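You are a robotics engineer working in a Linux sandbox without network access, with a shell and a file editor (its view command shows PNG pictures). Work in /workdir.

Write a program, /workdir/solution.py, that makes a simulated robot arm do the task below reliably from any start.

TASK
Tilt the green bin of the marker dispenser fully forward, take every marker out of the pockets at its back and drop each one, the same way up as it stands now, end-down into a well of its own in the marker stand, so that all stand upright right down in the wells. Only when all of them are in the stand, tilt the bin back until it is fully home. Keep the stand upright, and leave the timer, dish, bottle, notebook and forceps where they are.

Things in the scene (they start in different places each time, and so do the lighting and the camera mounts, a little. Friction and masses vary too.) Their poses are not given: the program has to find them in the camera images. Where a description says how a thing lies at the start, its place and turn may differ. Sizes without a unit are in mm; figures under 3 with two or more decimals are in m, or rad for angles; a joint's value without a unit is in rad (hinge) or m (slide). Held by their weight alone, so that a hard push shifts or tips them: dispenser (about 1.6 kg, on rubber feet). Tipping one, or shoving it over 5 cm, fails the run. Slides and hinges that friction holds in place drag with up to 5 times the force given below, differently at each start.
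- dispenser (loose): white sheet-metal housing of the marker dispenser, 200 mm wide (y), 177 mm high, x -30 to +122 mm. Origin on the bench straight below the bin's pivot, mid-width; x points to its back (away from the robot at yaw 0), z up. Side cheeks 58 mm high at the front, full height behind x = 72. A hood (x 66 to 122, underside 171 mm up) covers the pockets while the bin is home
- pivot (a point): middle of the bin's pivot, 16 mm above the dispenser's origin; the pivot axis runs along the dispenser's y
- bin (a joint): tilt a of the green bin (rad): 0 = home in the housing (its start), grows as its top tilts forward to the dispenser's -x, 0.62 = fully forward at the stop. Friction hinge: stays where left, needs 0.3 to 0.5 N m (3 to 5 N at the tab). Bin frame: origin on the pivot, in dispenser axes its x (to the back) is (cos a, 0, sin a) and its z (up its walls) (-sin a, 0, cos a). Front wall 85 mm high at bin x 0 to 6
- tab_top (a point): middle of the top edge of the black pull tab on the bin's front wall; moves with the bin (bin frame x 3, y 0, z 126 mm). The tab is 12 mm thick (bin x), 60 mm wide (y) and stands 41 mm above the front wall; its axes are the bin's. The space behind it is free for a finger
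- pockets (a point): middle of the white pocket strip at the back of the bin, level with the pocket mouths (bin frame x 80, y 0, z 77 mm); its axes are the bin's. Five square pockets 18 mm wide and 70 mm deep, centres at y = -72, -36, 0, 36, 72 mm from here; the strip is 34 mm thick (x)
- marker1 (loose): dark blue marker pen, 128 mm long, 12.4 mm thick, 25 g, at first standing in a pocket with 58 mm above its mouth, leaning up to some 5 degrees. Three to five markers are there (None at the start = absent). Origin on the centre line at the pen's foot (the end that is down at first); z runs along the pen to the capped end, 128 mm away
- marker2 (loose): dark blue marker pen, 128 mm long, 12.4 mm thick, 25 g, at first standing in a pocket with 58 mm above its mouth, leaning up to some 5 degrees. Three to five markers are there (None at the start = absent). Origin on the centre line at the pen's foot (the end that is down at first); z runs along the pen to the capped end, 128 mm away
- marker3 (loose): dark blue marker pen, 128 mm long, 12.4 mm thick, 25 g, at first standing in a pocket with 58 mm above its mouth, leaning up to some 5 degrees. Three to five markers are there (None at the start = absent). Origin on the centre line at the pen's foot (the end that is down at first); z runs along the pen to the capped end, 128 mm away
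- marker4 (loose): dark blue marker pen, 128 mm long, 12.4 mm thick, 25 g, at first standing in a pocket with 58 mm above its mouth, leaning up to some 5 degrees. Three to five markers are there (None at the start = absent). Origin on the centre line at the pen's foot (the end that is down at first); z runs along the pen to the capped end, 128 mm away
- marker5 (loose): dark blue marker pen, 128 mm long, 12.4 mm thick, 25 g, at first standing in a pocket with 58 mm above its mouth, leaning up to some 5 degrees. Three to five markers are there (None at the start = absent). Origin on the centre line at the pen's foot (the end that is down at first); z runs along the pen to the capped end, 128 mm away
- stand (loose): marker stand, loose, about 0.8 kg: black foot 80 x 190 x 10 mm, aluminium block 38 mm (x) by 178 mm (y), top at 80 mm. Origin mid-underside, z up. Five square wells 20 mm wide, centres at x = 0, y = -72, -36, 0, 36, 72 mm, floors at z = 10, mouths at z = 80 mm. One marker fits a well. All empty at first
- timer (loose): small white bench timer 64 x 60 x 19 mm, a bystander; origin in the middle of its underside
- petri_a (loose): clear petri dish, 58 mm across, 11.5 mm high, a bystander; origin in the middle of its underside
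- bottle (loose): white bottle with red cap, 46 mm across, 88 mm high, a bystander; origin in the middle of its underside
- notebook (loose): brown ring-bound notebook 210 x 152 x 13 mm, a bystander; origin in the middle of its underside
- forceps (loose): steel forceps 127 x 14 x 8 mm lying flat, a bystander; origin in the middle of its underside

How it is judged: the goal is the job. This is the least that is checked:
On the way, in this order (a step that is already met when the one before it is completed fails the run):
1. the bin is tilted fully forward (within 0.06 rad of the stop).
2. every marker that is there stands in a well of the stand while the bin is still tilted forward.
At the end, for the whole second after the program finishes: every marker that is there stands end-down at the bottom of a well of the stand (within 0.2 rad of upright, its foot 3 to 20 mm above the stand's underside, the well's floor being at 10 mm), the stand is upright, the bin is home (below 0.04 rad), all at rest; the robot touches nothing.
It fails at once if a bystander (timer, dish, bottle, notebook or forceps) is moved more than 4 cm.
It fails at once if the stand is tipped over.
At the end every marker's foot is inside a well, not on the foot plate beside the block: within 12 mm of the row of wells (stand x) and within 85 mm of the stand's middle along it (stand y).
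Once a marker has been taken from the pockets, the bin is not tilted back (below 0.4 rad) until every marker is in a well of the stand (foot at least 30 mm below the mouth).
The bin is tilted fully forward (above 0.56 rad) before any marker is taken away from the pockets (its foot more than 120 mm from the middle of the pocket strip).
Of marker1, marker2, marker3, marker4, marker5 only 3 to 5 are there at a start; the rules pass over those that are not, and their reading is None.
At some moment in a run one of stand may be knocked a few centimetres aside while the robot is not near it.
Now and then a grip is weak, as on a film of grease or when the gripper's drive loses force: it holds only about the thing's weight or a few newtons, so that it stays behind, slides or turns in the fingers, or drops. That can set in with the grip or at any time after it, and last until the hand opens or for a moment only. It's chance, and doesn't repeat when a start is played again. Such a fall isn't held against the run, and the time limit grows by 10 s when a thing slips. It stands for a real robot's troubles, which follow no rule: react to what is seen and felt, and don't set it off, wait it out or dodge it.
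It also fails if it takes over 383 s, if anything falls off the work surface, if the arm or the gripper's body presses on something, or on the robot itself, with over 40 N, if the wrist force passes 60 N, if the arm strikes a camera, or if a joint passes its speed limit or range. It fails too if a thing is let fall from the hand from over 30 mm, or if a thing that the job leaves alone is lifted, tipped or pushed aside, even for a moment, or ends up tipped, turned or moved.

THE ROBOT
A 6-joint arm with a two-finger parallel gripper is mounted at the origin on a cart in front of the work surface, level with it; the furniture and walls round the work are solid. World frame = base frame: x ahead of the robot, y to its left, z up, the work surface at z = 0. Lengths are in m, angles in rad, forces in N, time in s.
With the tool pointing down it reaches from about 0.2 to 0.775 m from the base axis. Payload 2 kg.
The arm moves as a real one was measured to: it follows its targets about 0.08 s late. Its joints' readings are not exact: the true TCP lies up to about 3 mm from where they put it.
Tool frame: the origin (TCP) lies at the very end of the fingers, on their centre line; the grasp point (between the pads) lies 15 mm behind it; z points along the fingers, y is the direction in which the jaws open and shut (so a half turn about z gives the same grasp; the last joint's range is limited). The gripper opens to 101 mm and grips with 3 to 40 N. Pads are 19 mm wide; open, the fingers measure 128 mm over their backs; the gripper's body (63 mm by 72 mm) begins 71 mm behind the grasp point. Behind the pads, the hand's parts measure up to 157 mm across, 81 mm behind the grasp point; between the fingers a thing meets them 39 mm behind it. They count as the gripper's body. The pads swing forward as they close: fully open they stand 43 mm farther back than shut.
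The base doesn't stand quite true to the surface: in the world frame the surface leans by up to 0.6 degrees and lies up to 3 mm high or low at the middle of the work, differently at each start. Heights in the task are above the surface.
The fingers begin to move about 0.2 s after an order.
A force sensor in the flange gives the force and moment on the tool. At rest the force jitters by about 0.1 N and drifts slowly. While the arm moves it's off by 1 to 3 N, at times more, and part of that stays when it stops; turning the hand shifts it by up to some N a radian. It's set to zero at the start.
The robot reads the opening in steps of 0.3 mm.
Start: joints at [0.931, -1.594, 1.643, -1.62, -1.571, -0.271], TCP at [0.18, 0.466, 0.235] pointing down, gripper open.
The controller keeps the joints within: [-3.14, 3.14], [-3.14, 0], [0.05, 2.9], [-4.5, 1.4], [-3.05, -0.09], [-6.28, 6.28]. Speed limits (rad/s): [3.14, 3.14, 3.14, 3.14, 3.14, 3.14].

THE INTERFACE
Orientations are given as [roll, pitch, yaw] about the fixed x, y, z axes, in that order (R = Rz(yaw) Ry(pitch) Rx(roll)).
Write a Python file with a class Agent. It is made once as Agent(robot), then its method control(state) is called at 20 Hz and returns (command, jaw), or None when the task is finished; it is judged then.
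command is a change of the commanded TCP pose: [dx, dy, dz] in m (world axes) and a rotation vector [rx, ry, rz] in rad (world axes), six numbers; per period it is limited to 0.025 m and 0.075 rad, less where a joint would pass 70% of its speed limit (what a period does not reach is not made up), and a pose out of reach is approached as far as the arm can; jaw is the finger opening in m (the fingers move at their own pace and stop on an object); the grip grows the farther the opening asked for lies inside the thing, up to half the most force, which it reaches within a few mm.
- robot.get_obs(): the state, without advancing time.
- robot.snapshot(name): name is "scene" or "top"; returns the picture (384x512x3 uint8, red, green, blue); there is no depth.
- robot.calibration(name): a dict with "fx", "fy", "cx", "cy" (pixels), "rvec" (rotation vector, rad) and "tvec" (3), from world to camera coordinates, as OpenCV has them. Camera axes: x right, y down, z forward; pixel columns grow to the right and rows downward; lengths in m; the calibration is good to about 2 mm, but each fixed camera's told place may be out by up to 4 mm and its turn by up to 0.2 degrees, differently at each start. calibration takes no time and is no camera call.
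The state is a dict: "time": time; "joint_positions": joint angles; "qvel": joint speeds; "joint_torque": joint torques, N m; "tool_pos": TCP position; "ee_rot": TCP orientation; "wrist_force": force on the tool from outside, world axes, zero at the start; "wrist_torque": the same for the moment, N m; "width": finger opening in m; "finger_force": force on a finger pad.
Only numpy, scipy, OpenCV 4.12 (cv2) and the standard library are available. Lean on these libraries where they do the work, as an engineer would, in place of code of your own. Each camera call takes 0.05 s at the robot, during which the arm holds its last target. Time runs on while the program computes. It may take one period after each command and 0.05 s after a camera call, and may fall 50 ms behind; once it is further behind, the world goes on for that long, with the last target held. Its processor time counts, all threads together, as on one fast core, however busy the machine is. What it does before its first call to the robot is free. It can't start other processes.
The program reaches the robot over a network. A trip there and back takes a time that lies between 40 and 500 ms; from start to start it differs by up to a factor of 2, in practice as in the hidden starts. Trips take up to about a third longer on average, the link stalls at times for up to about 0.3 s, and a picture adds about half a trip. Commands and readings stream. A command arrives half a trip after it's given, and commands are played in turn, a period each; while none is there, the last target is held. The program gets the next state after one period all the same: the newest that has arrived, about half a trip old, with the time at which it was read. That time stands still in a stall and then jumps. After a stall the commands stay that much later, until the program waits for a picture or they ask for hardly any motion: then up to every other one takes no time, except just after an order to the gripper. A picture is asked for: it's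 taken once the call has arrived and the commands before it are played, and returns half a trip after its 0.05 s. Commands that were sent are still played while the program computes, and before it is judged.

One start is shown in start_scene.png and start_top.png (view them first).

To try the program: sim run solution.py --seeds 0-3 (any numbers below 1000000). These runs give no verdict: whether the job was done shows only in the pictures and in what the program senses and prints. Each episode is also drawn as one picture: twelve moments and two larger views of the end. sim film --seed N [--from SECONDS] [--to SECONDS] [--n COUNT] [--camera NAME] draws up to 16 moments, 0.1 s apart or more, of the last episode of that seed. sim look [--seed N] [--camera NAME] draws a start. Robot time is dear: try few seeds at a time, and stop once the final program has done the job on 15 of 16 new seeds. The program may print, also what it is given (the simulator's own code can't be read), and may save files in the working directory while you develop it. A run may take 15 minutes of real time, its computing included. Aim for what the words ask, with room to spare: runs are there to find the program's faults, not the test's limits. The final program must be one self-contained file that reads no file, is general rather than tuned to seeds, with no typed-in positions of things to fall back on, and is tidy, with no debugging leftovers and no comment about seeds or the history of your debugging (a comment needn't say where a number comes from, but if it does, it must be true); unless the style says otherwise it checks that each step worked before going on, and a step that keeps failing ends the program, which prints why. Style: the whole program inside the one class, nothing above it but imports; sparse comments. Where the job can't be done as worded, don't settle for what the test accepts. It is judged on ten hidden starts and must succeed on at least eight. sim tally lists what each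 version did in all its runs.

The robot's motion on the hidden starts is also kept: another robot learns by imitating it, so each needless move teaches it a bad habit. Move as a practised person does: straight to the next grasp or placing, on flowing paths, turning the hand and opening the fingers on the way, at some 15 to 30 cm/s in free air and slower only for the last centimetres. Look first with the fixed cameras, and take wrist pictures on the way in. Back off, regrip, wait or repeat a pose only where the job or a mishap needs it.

View /workdir/start_scene.png

View /workdir/start_top.png

```bash
cd /workdir; ls -la; sim --help; sim run --help; sim look --help; sim film --help; nproc; python3 -V
```

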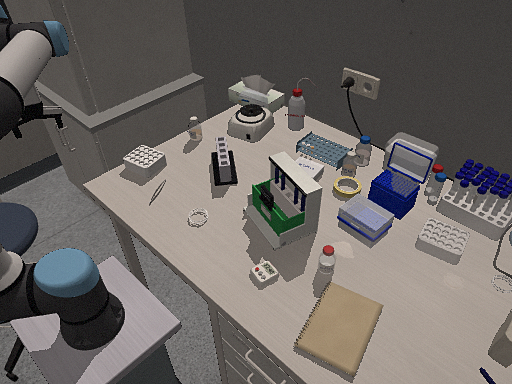

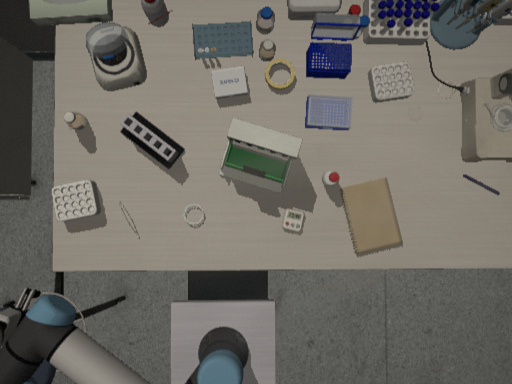

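```text
total 640
drwxr-xr-x  3 agent agent   4096 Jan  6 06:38 .
drwxr-xr-x 23 root  root    4096 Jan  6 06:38 ..
drwxr-xr-x  2 agent agent   4096 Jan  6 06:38 pics
-rw-r--r--  1 agent agent 361617 Jan  1  1970 start_scene.png
-rw-r--r--  1 agent agent 277382 Jan  1  1970 start_top.png
usage: sim [-h] {run,look,film,tally} ...

positional arguments:
  {run,look,film,tally}

options:
  -h, --help            show this help message and exit
usage: sim run [-h] [--seeds SEEDS] [--film] program

positional arguments:
  program

options:
  -h, --help     show this help message and exit
  --seeds SEEDS
  --film
usage: sim look [-h] [--seed SEED] [--camera CAMERA]

options:
  -h, --help       show this help message and exit
  --seed SEED
  --camera CAMERA
usage: sim film [-h] [--seed SEED] [--from START] [--to STOP] [--n N]
                [--camera CAMERA]

options:
  -h, --help       show this help message and exit
  --seed SEED
  --from START
  --to STOP
  --n N
  --camera CAMERA
4
Python 3.13.15
```

```bash
cd /workdir; for s in 1 2 3 4; do sim look --seed $s; done; ls -la pics; sim look --seed 1 --camera wrist; sim tally; python3 -c "import matplotlib, PIL"; pip list 2>/dev/null
```

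```text
picture: /workdir/pics/look_1.png
picture: /workdir/pics/look_2.png
picture: /workdir/pics/look_3.png
picture: /workdir/pics/look_4.png
total 1432
drwxr-xr-x 2 agent agent   4096 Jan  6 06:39 .
drwxr-xr-x 3 agent agent   4096 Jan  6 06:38 ..
-rw-r--r-- 1 agent agent 360139 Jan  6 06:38 look_1.png
-rw-r--r-- 1 agent agent 366725 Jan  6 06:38 look_2.png
-rw-r--r-- 1 agent agent 363410 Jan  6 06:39 look_3.png
-rw-r--r-- 1 agent agent 362386 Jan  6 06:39 look_4.png
no runs yet
refused: cameras: scene, top
Traceback (most recent call last):
  File "<string>", line 1, in <module>
    import matplotlib, PIL
ModuleNotFoundError: No module named 'matplotlib'
```

```bash
cd /workdir; for s in 1 2 3 4 5 6; do sim look --seed $s --camera top;  cp pics/look_$s.png pics/t$s.png; sim look --seed $s --camera scene; done; ls pics; python3 -c "
import cv2,numpy as np,glob
print(cv2.imread('pics/look_1.png').shape)"
```

```text
picture: /workdir/pics/look_6.png
picture: /workdir/pics/look_7.png
picture: /workdir/pics/look_8.png
picture: /workdir/pics/look_9.png
picture: /workdir/pics/look_10.png
picture: /workdir/pics/look_11.png
picture: /workdir/pics/look_12.png
picture: /workdir/pics/look_13.png
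picture: /workdir/pics/look_14.png
picture: /workdir/pics/look_15.png
picture: /workdir/pics/look_16.png
picture: /workdir/pics/look_17.png
look_1.png
look_10.png
look_11.png
look_12.png
look_13.png
look_14.png
look_15.png
look_16.png
look_17.png
look_2.png
look_3.png
look_4.png
look_6.png
look_7.png
look_8.png
look_9.png
t1.png
t2.png
t3.png
t4.png
t6.png
(384, 512, 3)
cp: cannot stat 'pics/look_5.png': No such file or directory
```

```bash
cd /workdir; rm pics/t?.png; python3 -c "
import cv2,numpy as np
r=lambda i:cv2.imread(f'pics/look_{i}.png')
cv2.imwrite('m1.png',np.vstack([np.hstack([r(i) for i in (6,8,10)]),np.hstack([r(i) for i in (7,9,11)])]))
cv2.imwrite('m2.png',np.vstack([np.hstack([r(i) for i in (12,14,16)]),np.hstack([r(i) for i in (13,15,17)])]))
a=cv2.imread('start_scene.png')[120:260,190:350];b=cv2.imread('start_top.png')[90:210,110:320]
cv2.imwrite('z1.png',cv2.resize(a,None,fx=7,fy=7,interpolation=cv2.INTER_CUBIC))
cv2.imwrite('z2.png',cv2.resize(b,None,fx=6,fy=6,interpolation=cv2.INTER_CUBIC))
"
```

View /workdir/m1.png

View /workdir/m2.png

View /workdir/z1.png

View /workdir/z2.png

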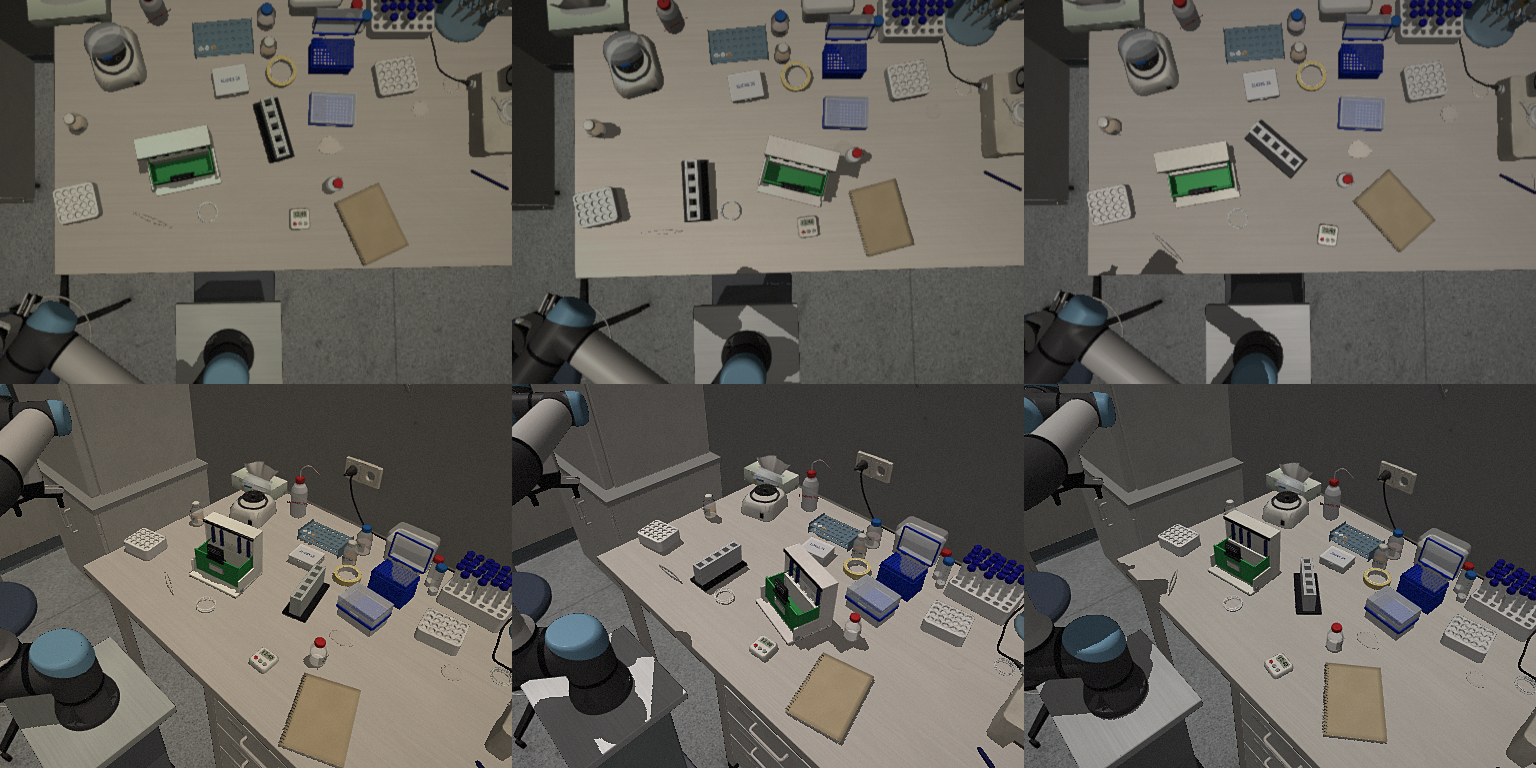

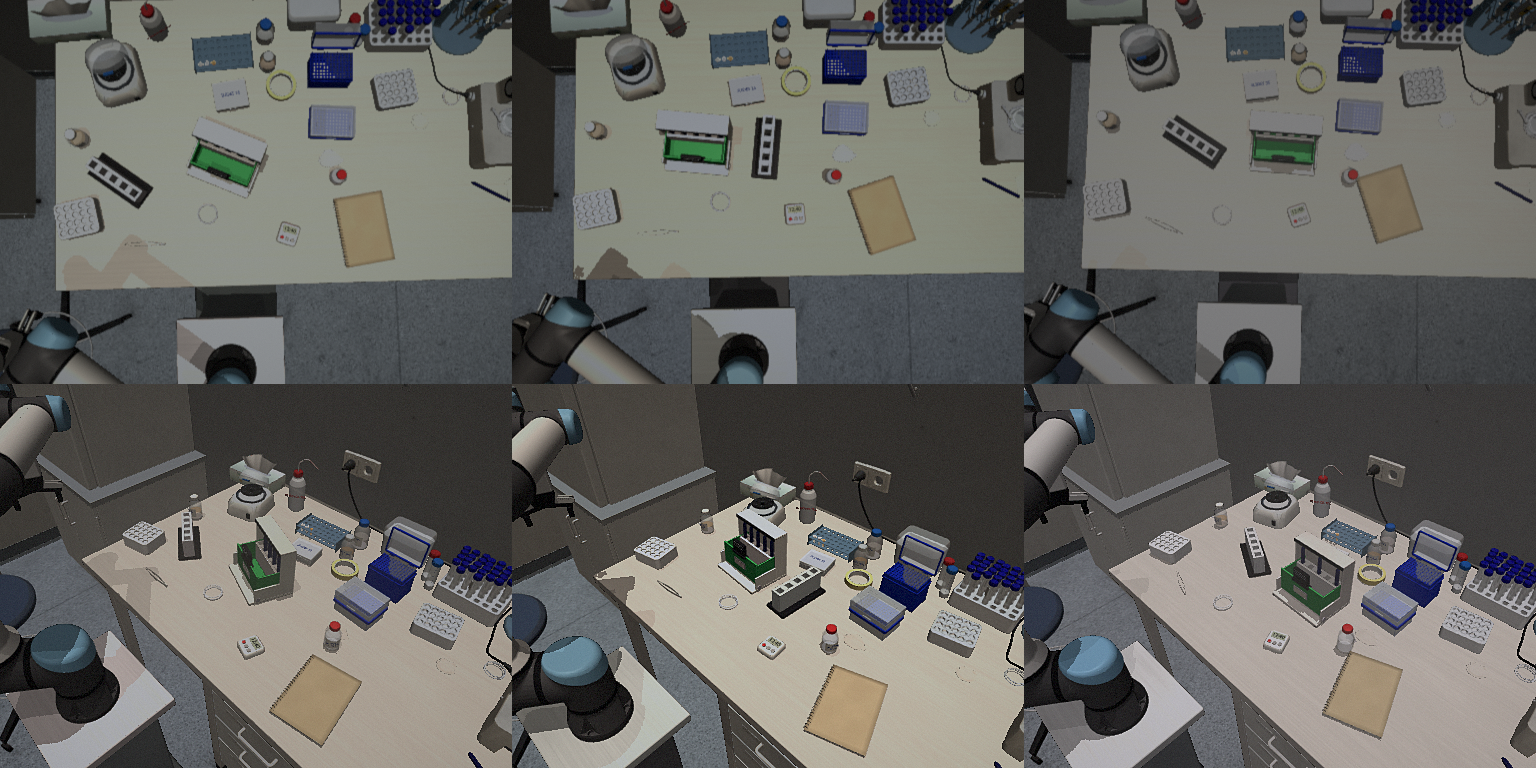

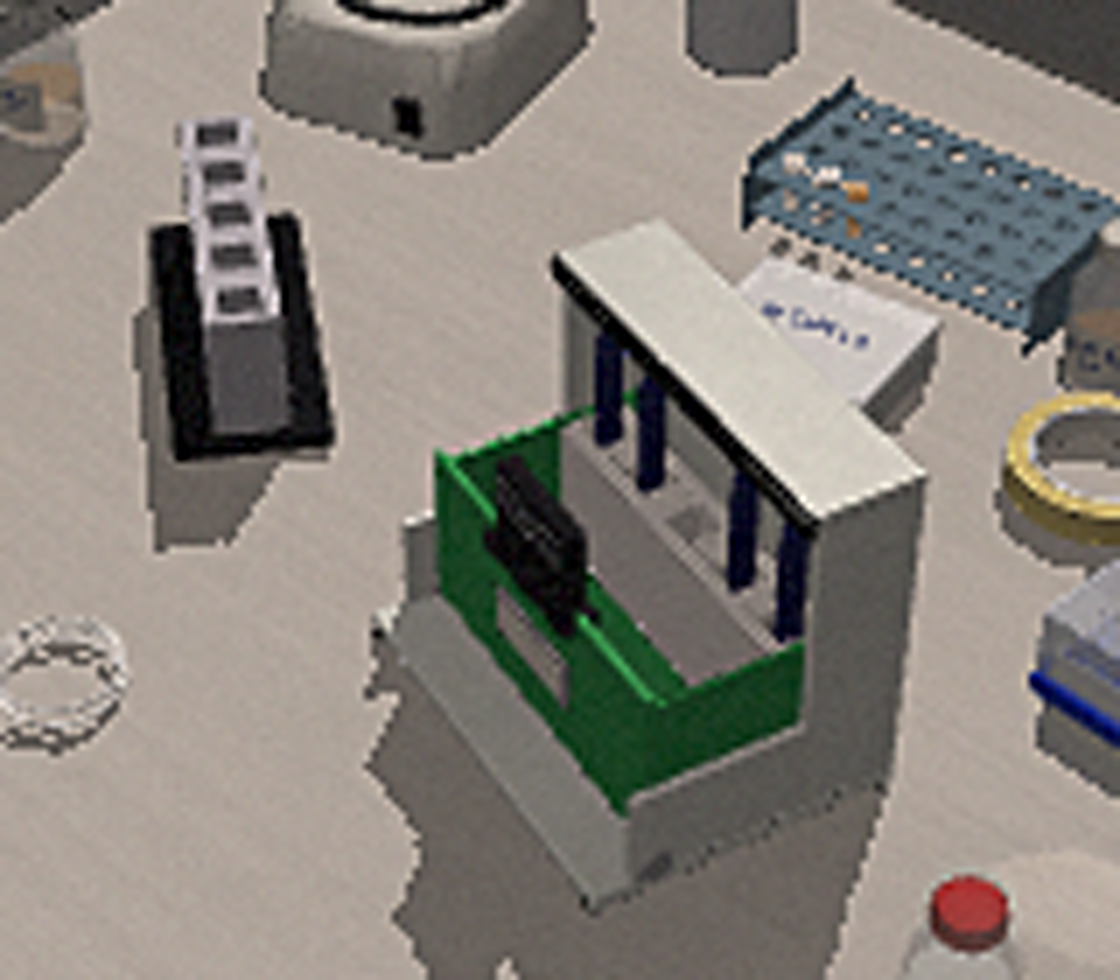

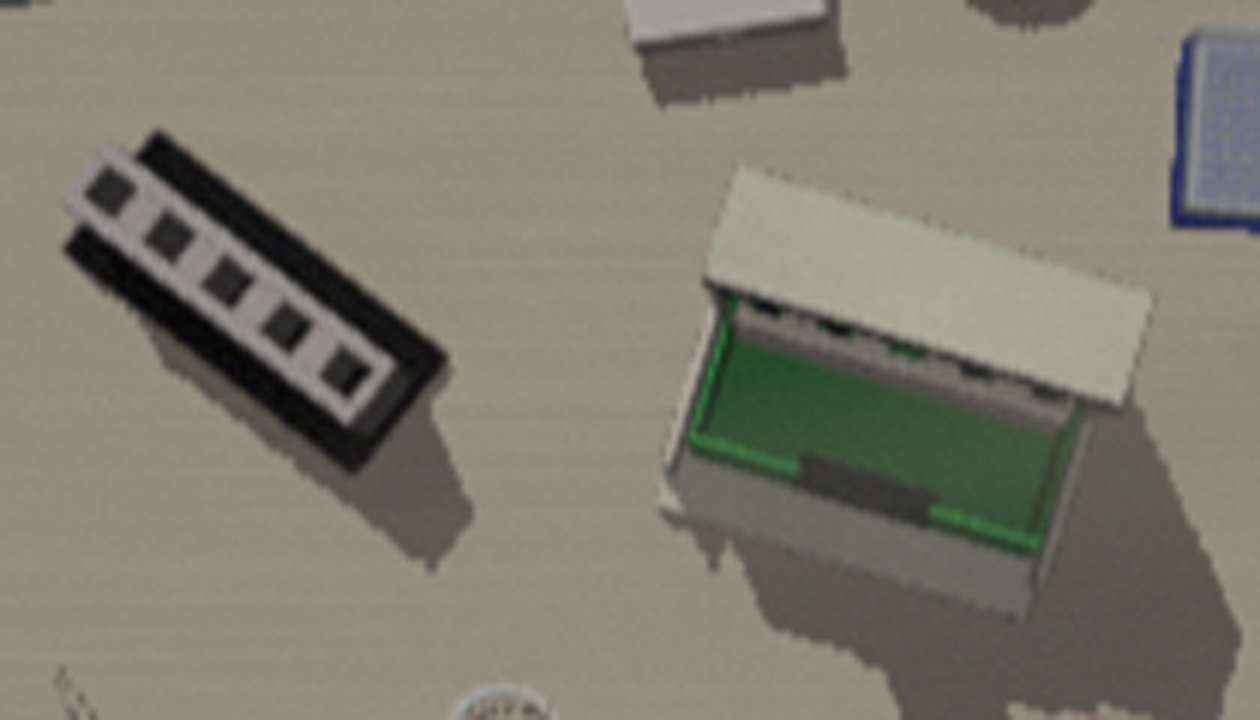

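```bash
cd /workdir; mkdir -p data; cat > grab.py <<'E'
import numpy as np, pickle, time, os
class Agent:
    def __init__(s, robot): s.r=robot; s.n=0
    def control(s, st):
        if s.n==0:
            d={c:(s.r.snapshot(c), s.r.calibration(c)) for c in ('top','scene')}
            d['st']=st
            n=len([f for f in os.listdir('/workdir/data') if f.startswith('g')])
            pickle.dump(d,open(f'/workdir/data/g{n}_{int(d["top"][0].sum())%1000}.pkl','wb'))
            print(st, d['top'][1], d['scene'][1], s.r.get_obs()['time'])
        s.n+=1
        print(st['time'])
        if s.n>3: return None
        return np.zeros(6), 0.1
E
time sim run grab.py --seeds 1-2; ls data
```

```text
seed 1: ran (1.96 s)
  peaks (forces smoothed over 0.04 s; joint_speed as a share of its limit): {'wrist_N': 0.18, 'joint_speed': 0.0}
  printed:
    {'time': 0.0, 'joint_positions': array([ 0.930696, -1.5939  ,  1.6434  , -1.6203  , -1.5708  , -0.271296]), 'qvel': array([-0.00037771,  0.00038778, -0.00278403,  0.00064958,  0.00064313,
            0.00140213]), 'joint_torque': array([ -0.1878148 , -21.37104202, -22.49324425,  -2.4437591 ,
             0.02996433,   0.0400633 ]), 'tool_pos': array([0.18023771, 0.46637722, 0.23499387]), 'ee_rot': array([ 3.14158813e+00, -2.55450898e-06,  1.20199200e+00]), 'wrist_force': array([0., 0., 0.]), 'wrist_torque': array([0.0131508 , 0.00876669, 0.00495536]), 'finger_force': 0.0, 'width': 0.10082} {'fx': 472.06481727418156, 'fy': 472.06481727418156, 'cx': 250.44320486505475, 'cy': 183.93890111758742, 'rvec': array([ 2.18867823, -2.23111588,  0.04255178]), 'tvec': array([-0.06068232,  0.50547476,  1.41727074])} {'fx': 401.7407055910026, 'fy': 401.7407055910026, 'cx': 256.46576949117934, 'cy': 196.47226454720328, 'rvec': array([ 2.1547783 , -0.89385394,  0.38877252]), 'tvec': array([-0.42157901,  0.30875265,  1.00633547])} 0.3917
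    0.0
    0.4333
    0.475
    0.5333
seed 2: ran (2.07 s)
  peaks (forces smoothed over 0.04 s; joint_speed as a share of its limit): {'wrist_N': 0.19, 'joint_speed': 0.0}
  printed:
    {'time': 0.0, 'joint_positions': array([ 0.930708, -1.5939  ,  1.6434  , -1.6203  , -1.5708  , -0.271296]), 'qvel': array([ 3.08545061e-05, -6.37676761e-04,  2.20608181e-03, -5.66477537e-04,
            2.23845417e-03, -1.47827978e-03]), 'joint_torque': array([ 7.75147558e-02, -2.19104227e+01, -2.24836509e+01, -2.43051185e+00,
           -7.20375987e-03, -3.10190749e-02]), 'tool_pos': array([0.18023211, 0.46637938, 0.23499387]), 'ee_rot': array([ 3.14158813e+00, -2.55450898e-06,  1.20200400e+00]), 'wrist_force': array([0., 0., 0.]), 'wrist_torque': array([-0.00020188,  0.00191052,  0.00144071]), 'finger_force': 0.0, 'width': 0.10082} {'fx': 472.06481727418156, 'fy': 472.06481727418156, 'cx': 250.44320486505475, 'cy': 183.93890111758742, 'rvec': array([ 2.15288944, -2.21721707,  0.05597909]), 'tvec': array([-0.04727854,  0.5214662 ,  1.42928931])} {'fx': 401.7407055910026, 'fy': 401.7407055910026, 'cx': 256.46576949117934, 'cy': 196.47226454720328, 'rvec': array([ 2.15789078, -0.8824512 ,  0.39514182]), 'tvec': array([-0.42337698,  0.27709564,  1.03073061])} 0.4917
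    0.0
    0.5417
    0.575
    0.6333
seed 1 drawn, picture: /workdir/pics/film_2_1.png
seed 2 drawn, picture: /workdir/pics/film_2_2.png
2 run
g0_856.pkl
g1_261.pkl

real	0m20.829s
user	0m0.041s
sys	0m0.024s
```

```bash
cd /workdir; sed -i 's/^            print(st, .*$/            print(n,s.r.get_obs()["time"])/; /print(st\[.time.\])/d; s/s.n>3/s.n>0/' grab.py; sim run grab.py --seeds 3-12 | grep -v -e peaks -e printed -e drawn; ls data
```

View /workdir/pics/film_2_1.png

```text
seed 3: ran (1.87 s)
    3 0.4917
seed 4: ran (1.77 s)
    4 0.4083
seed 5: ran (2.18 s)
    5 0.7833
seed 6: ran (1.77 s)
    2 0.4083
seed 7: ran (1.9 s)
    6 0.5167
seed 8: ran (1.8 s)
    9 0.4417
seed 9: ran (1.72 s)
    7 0.3667
seed 10: ran (1.79 s)
    8 0.4167
seed 11: ran (1.82 s)
    10 0.4417
seed 12: ran (1.75 s)
    11 0.3833
10 run
g0_856.pkl
g10_921.pkl
g11_880.pkl
g1_261.pkl
g2_102.pkl
g3_111.pkl
g4_475.pkl
g5_492.pkl
g6_349.pkl
g7_134.pkl
g8_706.pkl
g9_183.pkl
```

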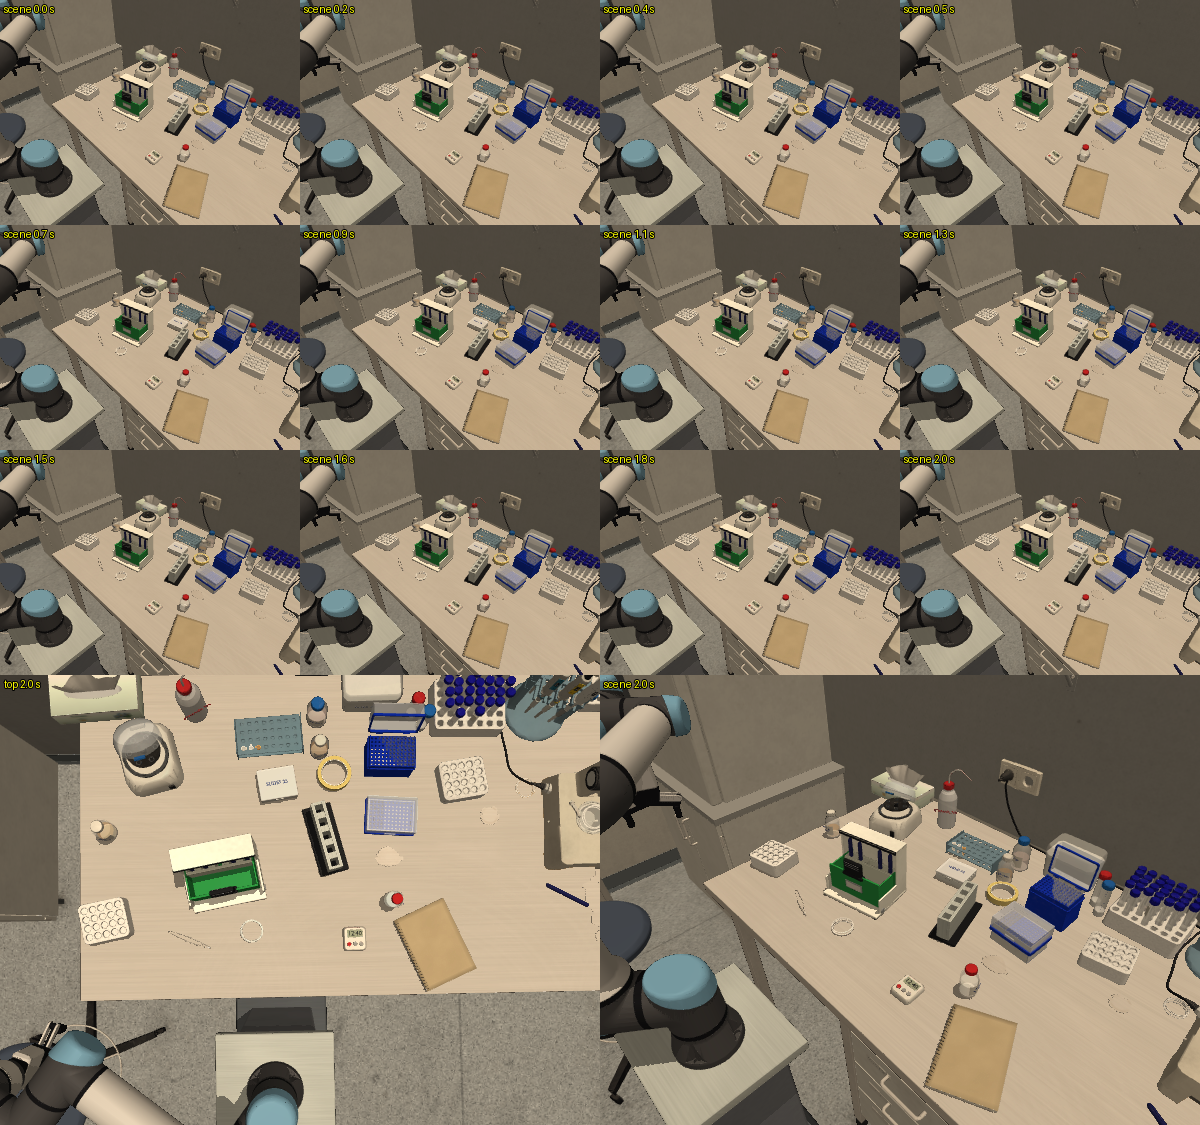

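```bash
cd /workdir; cat > v.py <<'E'
import pickle,glob,cv2,numpy as np
fs=sorted(glob.glob('data/g*.pkl'),key=lambda f:int(f.split('/g')[1].split('_')[0]))
D=[pickle.load(open(f,'rb')) for f in fs]
if __name__=='__main__':
  for d in D:
    for c in('top','scene'):
        k=d[c][1];R=cv2.Rodrigues(k['rvec'])[0];print(c,(-R.T@k['tvec']).round(3),end=' ')
    print()
  for c,sl in(('top',np.s_[80:240,70:320]),('scene',np.s_[110:270,130:380])):
    for h in (0,1):
      t=[cv2.resize(d[c][0][sl][...,::-1],None,fx=3.5,fy=3.5,interpolation=cv2.INTER_CUBIC) for d in D[6*h:6*h+6]]
      cv2.imwrite(f'm_{c}{h}.png',np.vstack([np.hstack(t[i:i+2]) for i in (0,2,4)]))
E
python3 v.py
```

View /workdir/m_top1.png

View /workdir/m_scene1.png

```text
top [ 0.461 -0.059  1.432] scene [-0.079 -0.688  0.898] 
top [ 0.431 -0.076  1.458] scene [-0.108 -0.715  0.892] 
top [ 0.444 -0.082  1.461] scene [-0.078 -0.682  0.919] 
top [ 0.435 -0.071  1.451] scene [-0.106 -0.7    0.892] 
top [ 0.459 -0.058  1.433] scene [-0.085 -0.684  0.92 ] 
top [ 0.425 -0.073  1.458] scene [-0.096 -0.688  0.884] 
top [ 0.444 -0.061  1.429] scene [-0.12  -0.709  0.879] 
top [ 0.431 -0.061  1.455] scene [-0.098 -0.672  0.895] 
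top [ 0.447 -0.068  1.464] scene [-0.109 -0.69   0.891] 
top [ 0.429 -0.052  1.449] scene [-0.115 -0.687  0.912] 
top [ 0.421 -0.057  1.426] scene [-0.118 -0.68   0.907] 
top [ 0.421 -0.061  1.462] scene [-0.091 -0.689  0.906]
```

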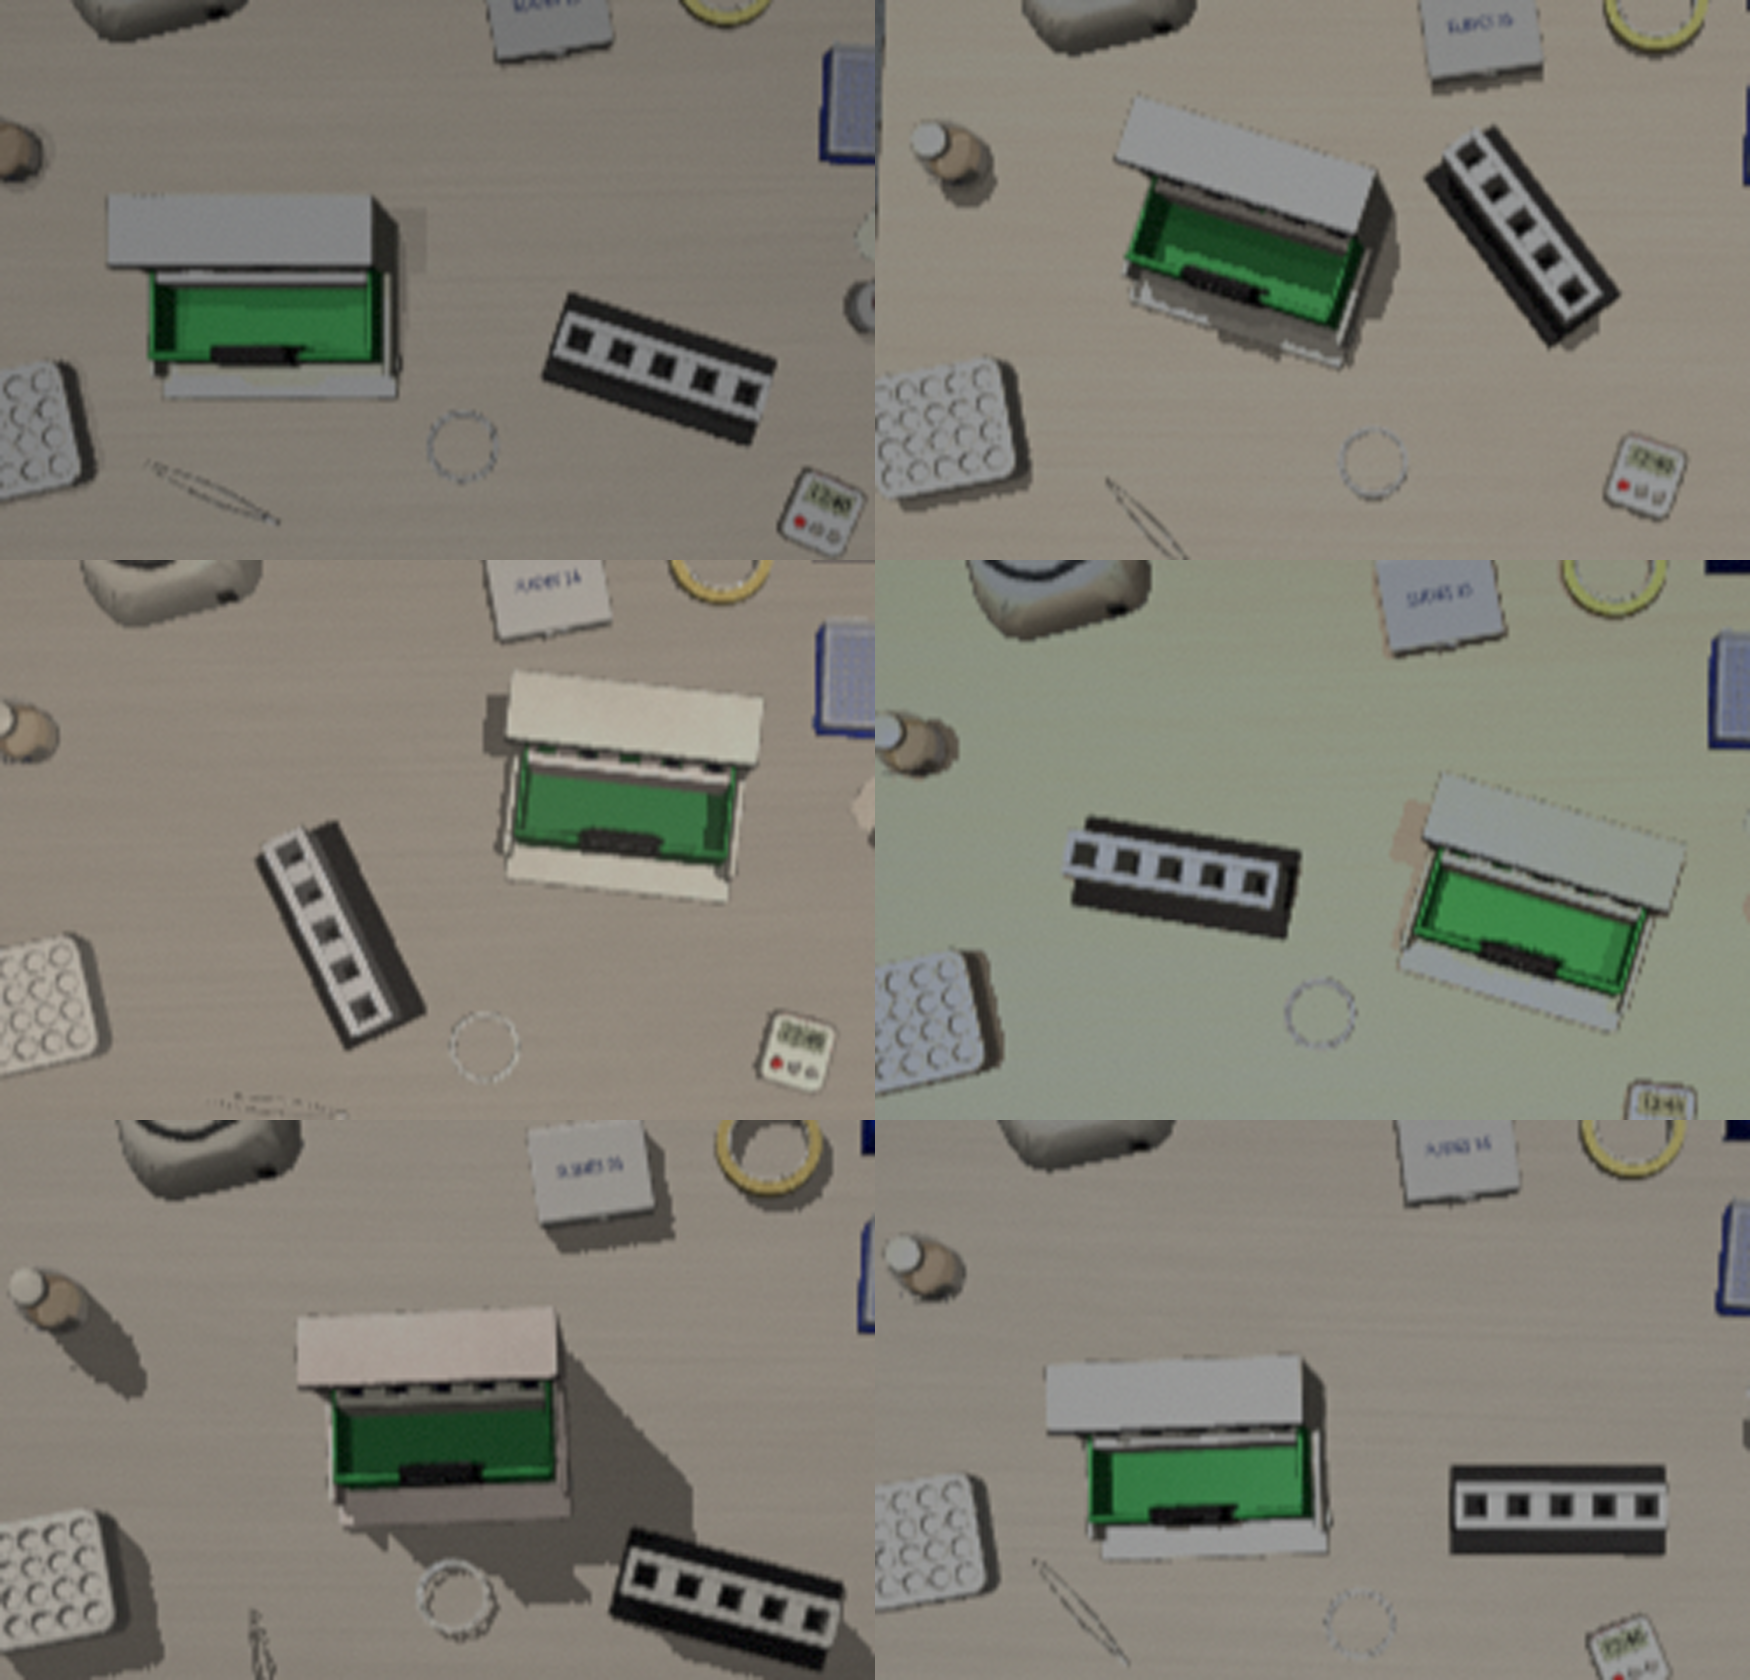

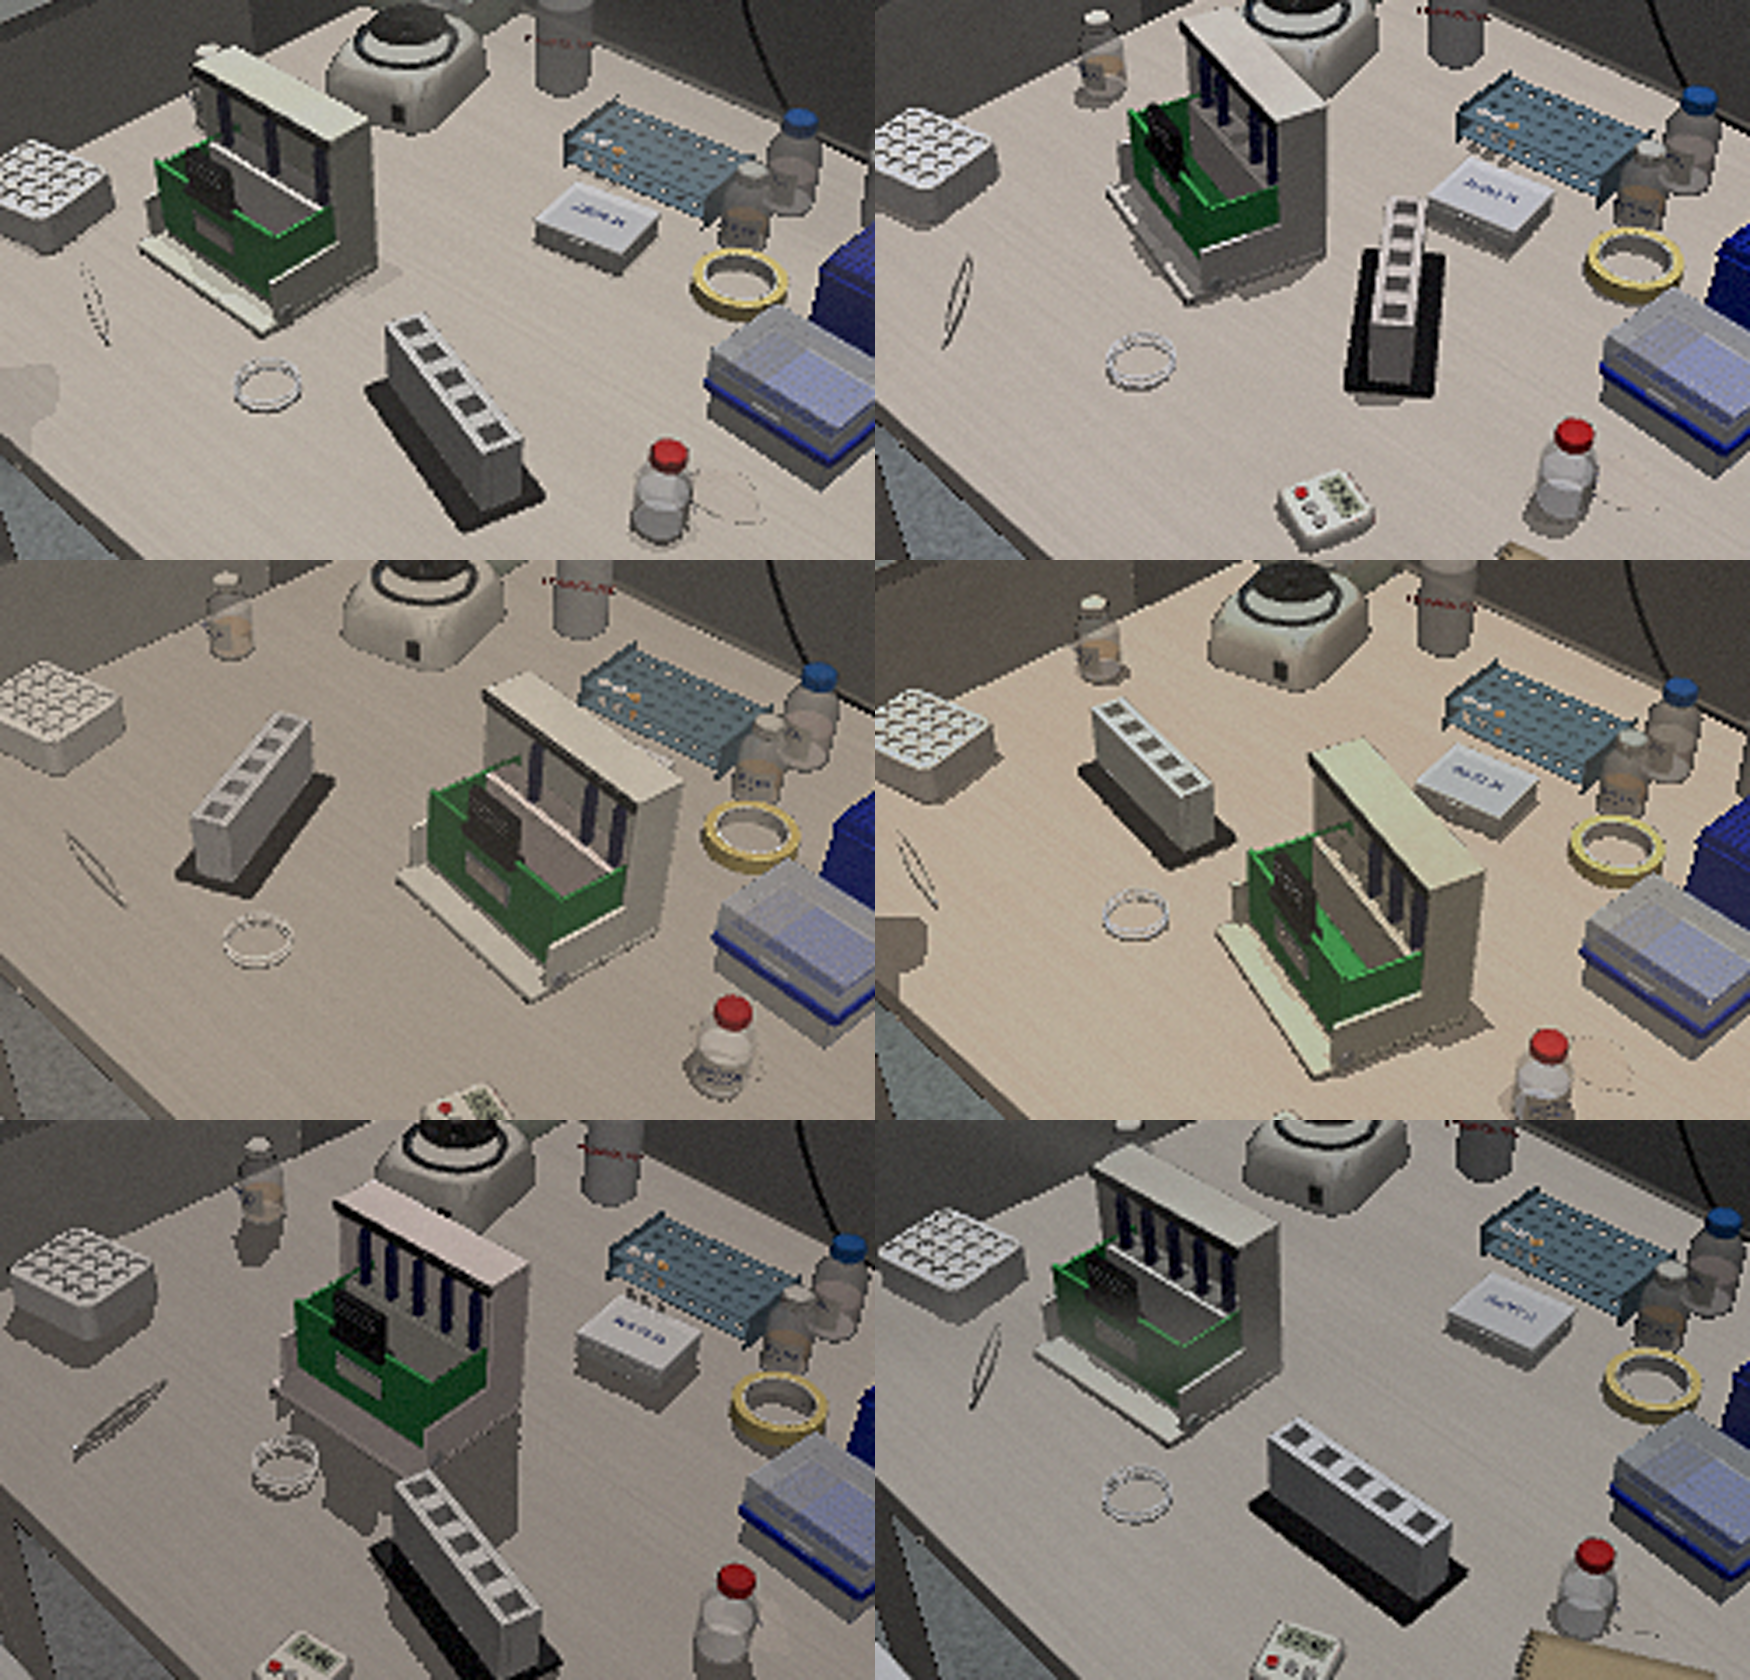

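```bash
cd /workdir; cat > p0.py <<'E'
from v import *
from scipy.optimize import minimize
from scipy.spatial.transform import Rotation as Ro
from scipy.ndimage import map_coordinates
def proj(k,P):
    q=P@cv2.Rodrigues(k['rvec'])[0].T+k['tvec'];return q[...,:2]/q[...,2:]*k['fx']+[k['cx'],k['cy']]
def back(k,uv,z):
    R=cv2.Rodrigues(k['rvec'])[0];c=-R.T@k['tvec'];d=R.T@[(uv[0]-k['cx'])/k['fx'],(uv[1]-k['cy'])/k['fx'],1];return c+d*(z-c[2])/d[2]
def W(p,P): return np.array(P)*1e-3@Ro.from_euler('z',p[2]).as_matrix().T+[p[0],p[1],0]
E=[((66,-100,177),(66,100,177)),((122,-100,177),(122,100,177)),((66,-100,177),(122,-100,177)),((66,100,177),(122,100,177)),((0,-94,101),(0,94,101)),((-3,-30,142),(-3,30,142)),((9,-30,142),(9,30,142)),((-30,-100,3),(-30,100,3)),((0,-94,101),(70,-94,101)),((0,94,101),(70,94,101))]
pts=np.concatenate([np.linspace(a,b,15) for a,b in E])
def fit(d,c,p):
    im,k=d[c]
    for s in (2.5,1.2,.6):
        f=cv2.GaussianBlur(im.astype(np.float32),(0,0),s);g=np.sqrt(np.sqrt((cv2.Sobel(f,-1,1,0)**2+cv2.Sobel(f,-1,0,1)**2).sum(2)))
        cost=lambda p:-map_coordinates(g,proj(k,W(p,pts)).T[::-1],order=1).mean()
        p=minimize(cost,p,method='Nelder-Mead',options=dict(initial_simplex=np.vstack([p,p+np.diag([.004,.004,.03])]))).x
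    return p
out=[]
for i in (6,8,11):
    d=D[i];im,k=d['top'];f=im.astype(float);m=(f[...,1]>1.35*np.maximum(f[...,0],f[...,2])+5)
    P=np.array([back(k,u[::-1],.07)[:2] for u in np.argwhere(m)]);c=np.median(P,0);P=P[np.linalg.norm(P-c,axis=1)<.12]
    w,V=np.linalg.eigh(np.cov(P.T));v=V[:,0]*np.sign(V[0,0]);p=np.r_[P.mean(0)-.03*v,np.arctan2(v[1],v[0])]
    row=[]
    for c in('top','scene'):
        p=fit(d,c,p);print(i,c,p);im,k=d[c];u=proj(k,W(p,[[45,0,90]]))[0].astype(int)-55;S=8
        z=cv2.resize(im[u[1]:u[1]+110,u[0]:u[0]+110,::-1],None,fx=S,fy=S,interpolation=cv2.INTER_CUBIC);z=cv2.convertScaleAbs(z,alpha=1.4)
        for q in proj(k,W(p,pts)): cv2.circle(z,tuple(((q-u+.5)*S).astype(int)),1,(0,0,255),-1)
        row.append(z)
    out.append(np.hstack(row))
cv2.imwrite('z1.png',np.vstack(out[:2]))
E
python3 p0.py
```

View /workdir/z1.png

```text
6 top [0.51395236 0.20860484 0.01105862]
6 scene [ 0.52101966  0.21404702 -0.01820308]
8 top [ 0.57339177 -0.07094625 -0.16066595]
8 scene [ 0.58650567 -0.07237047 -0.1534247 ]
11 top [0.48149322 0.1846068  0.07896729]
11 scene [0.49076815 0.18096606 0.08847221]
```

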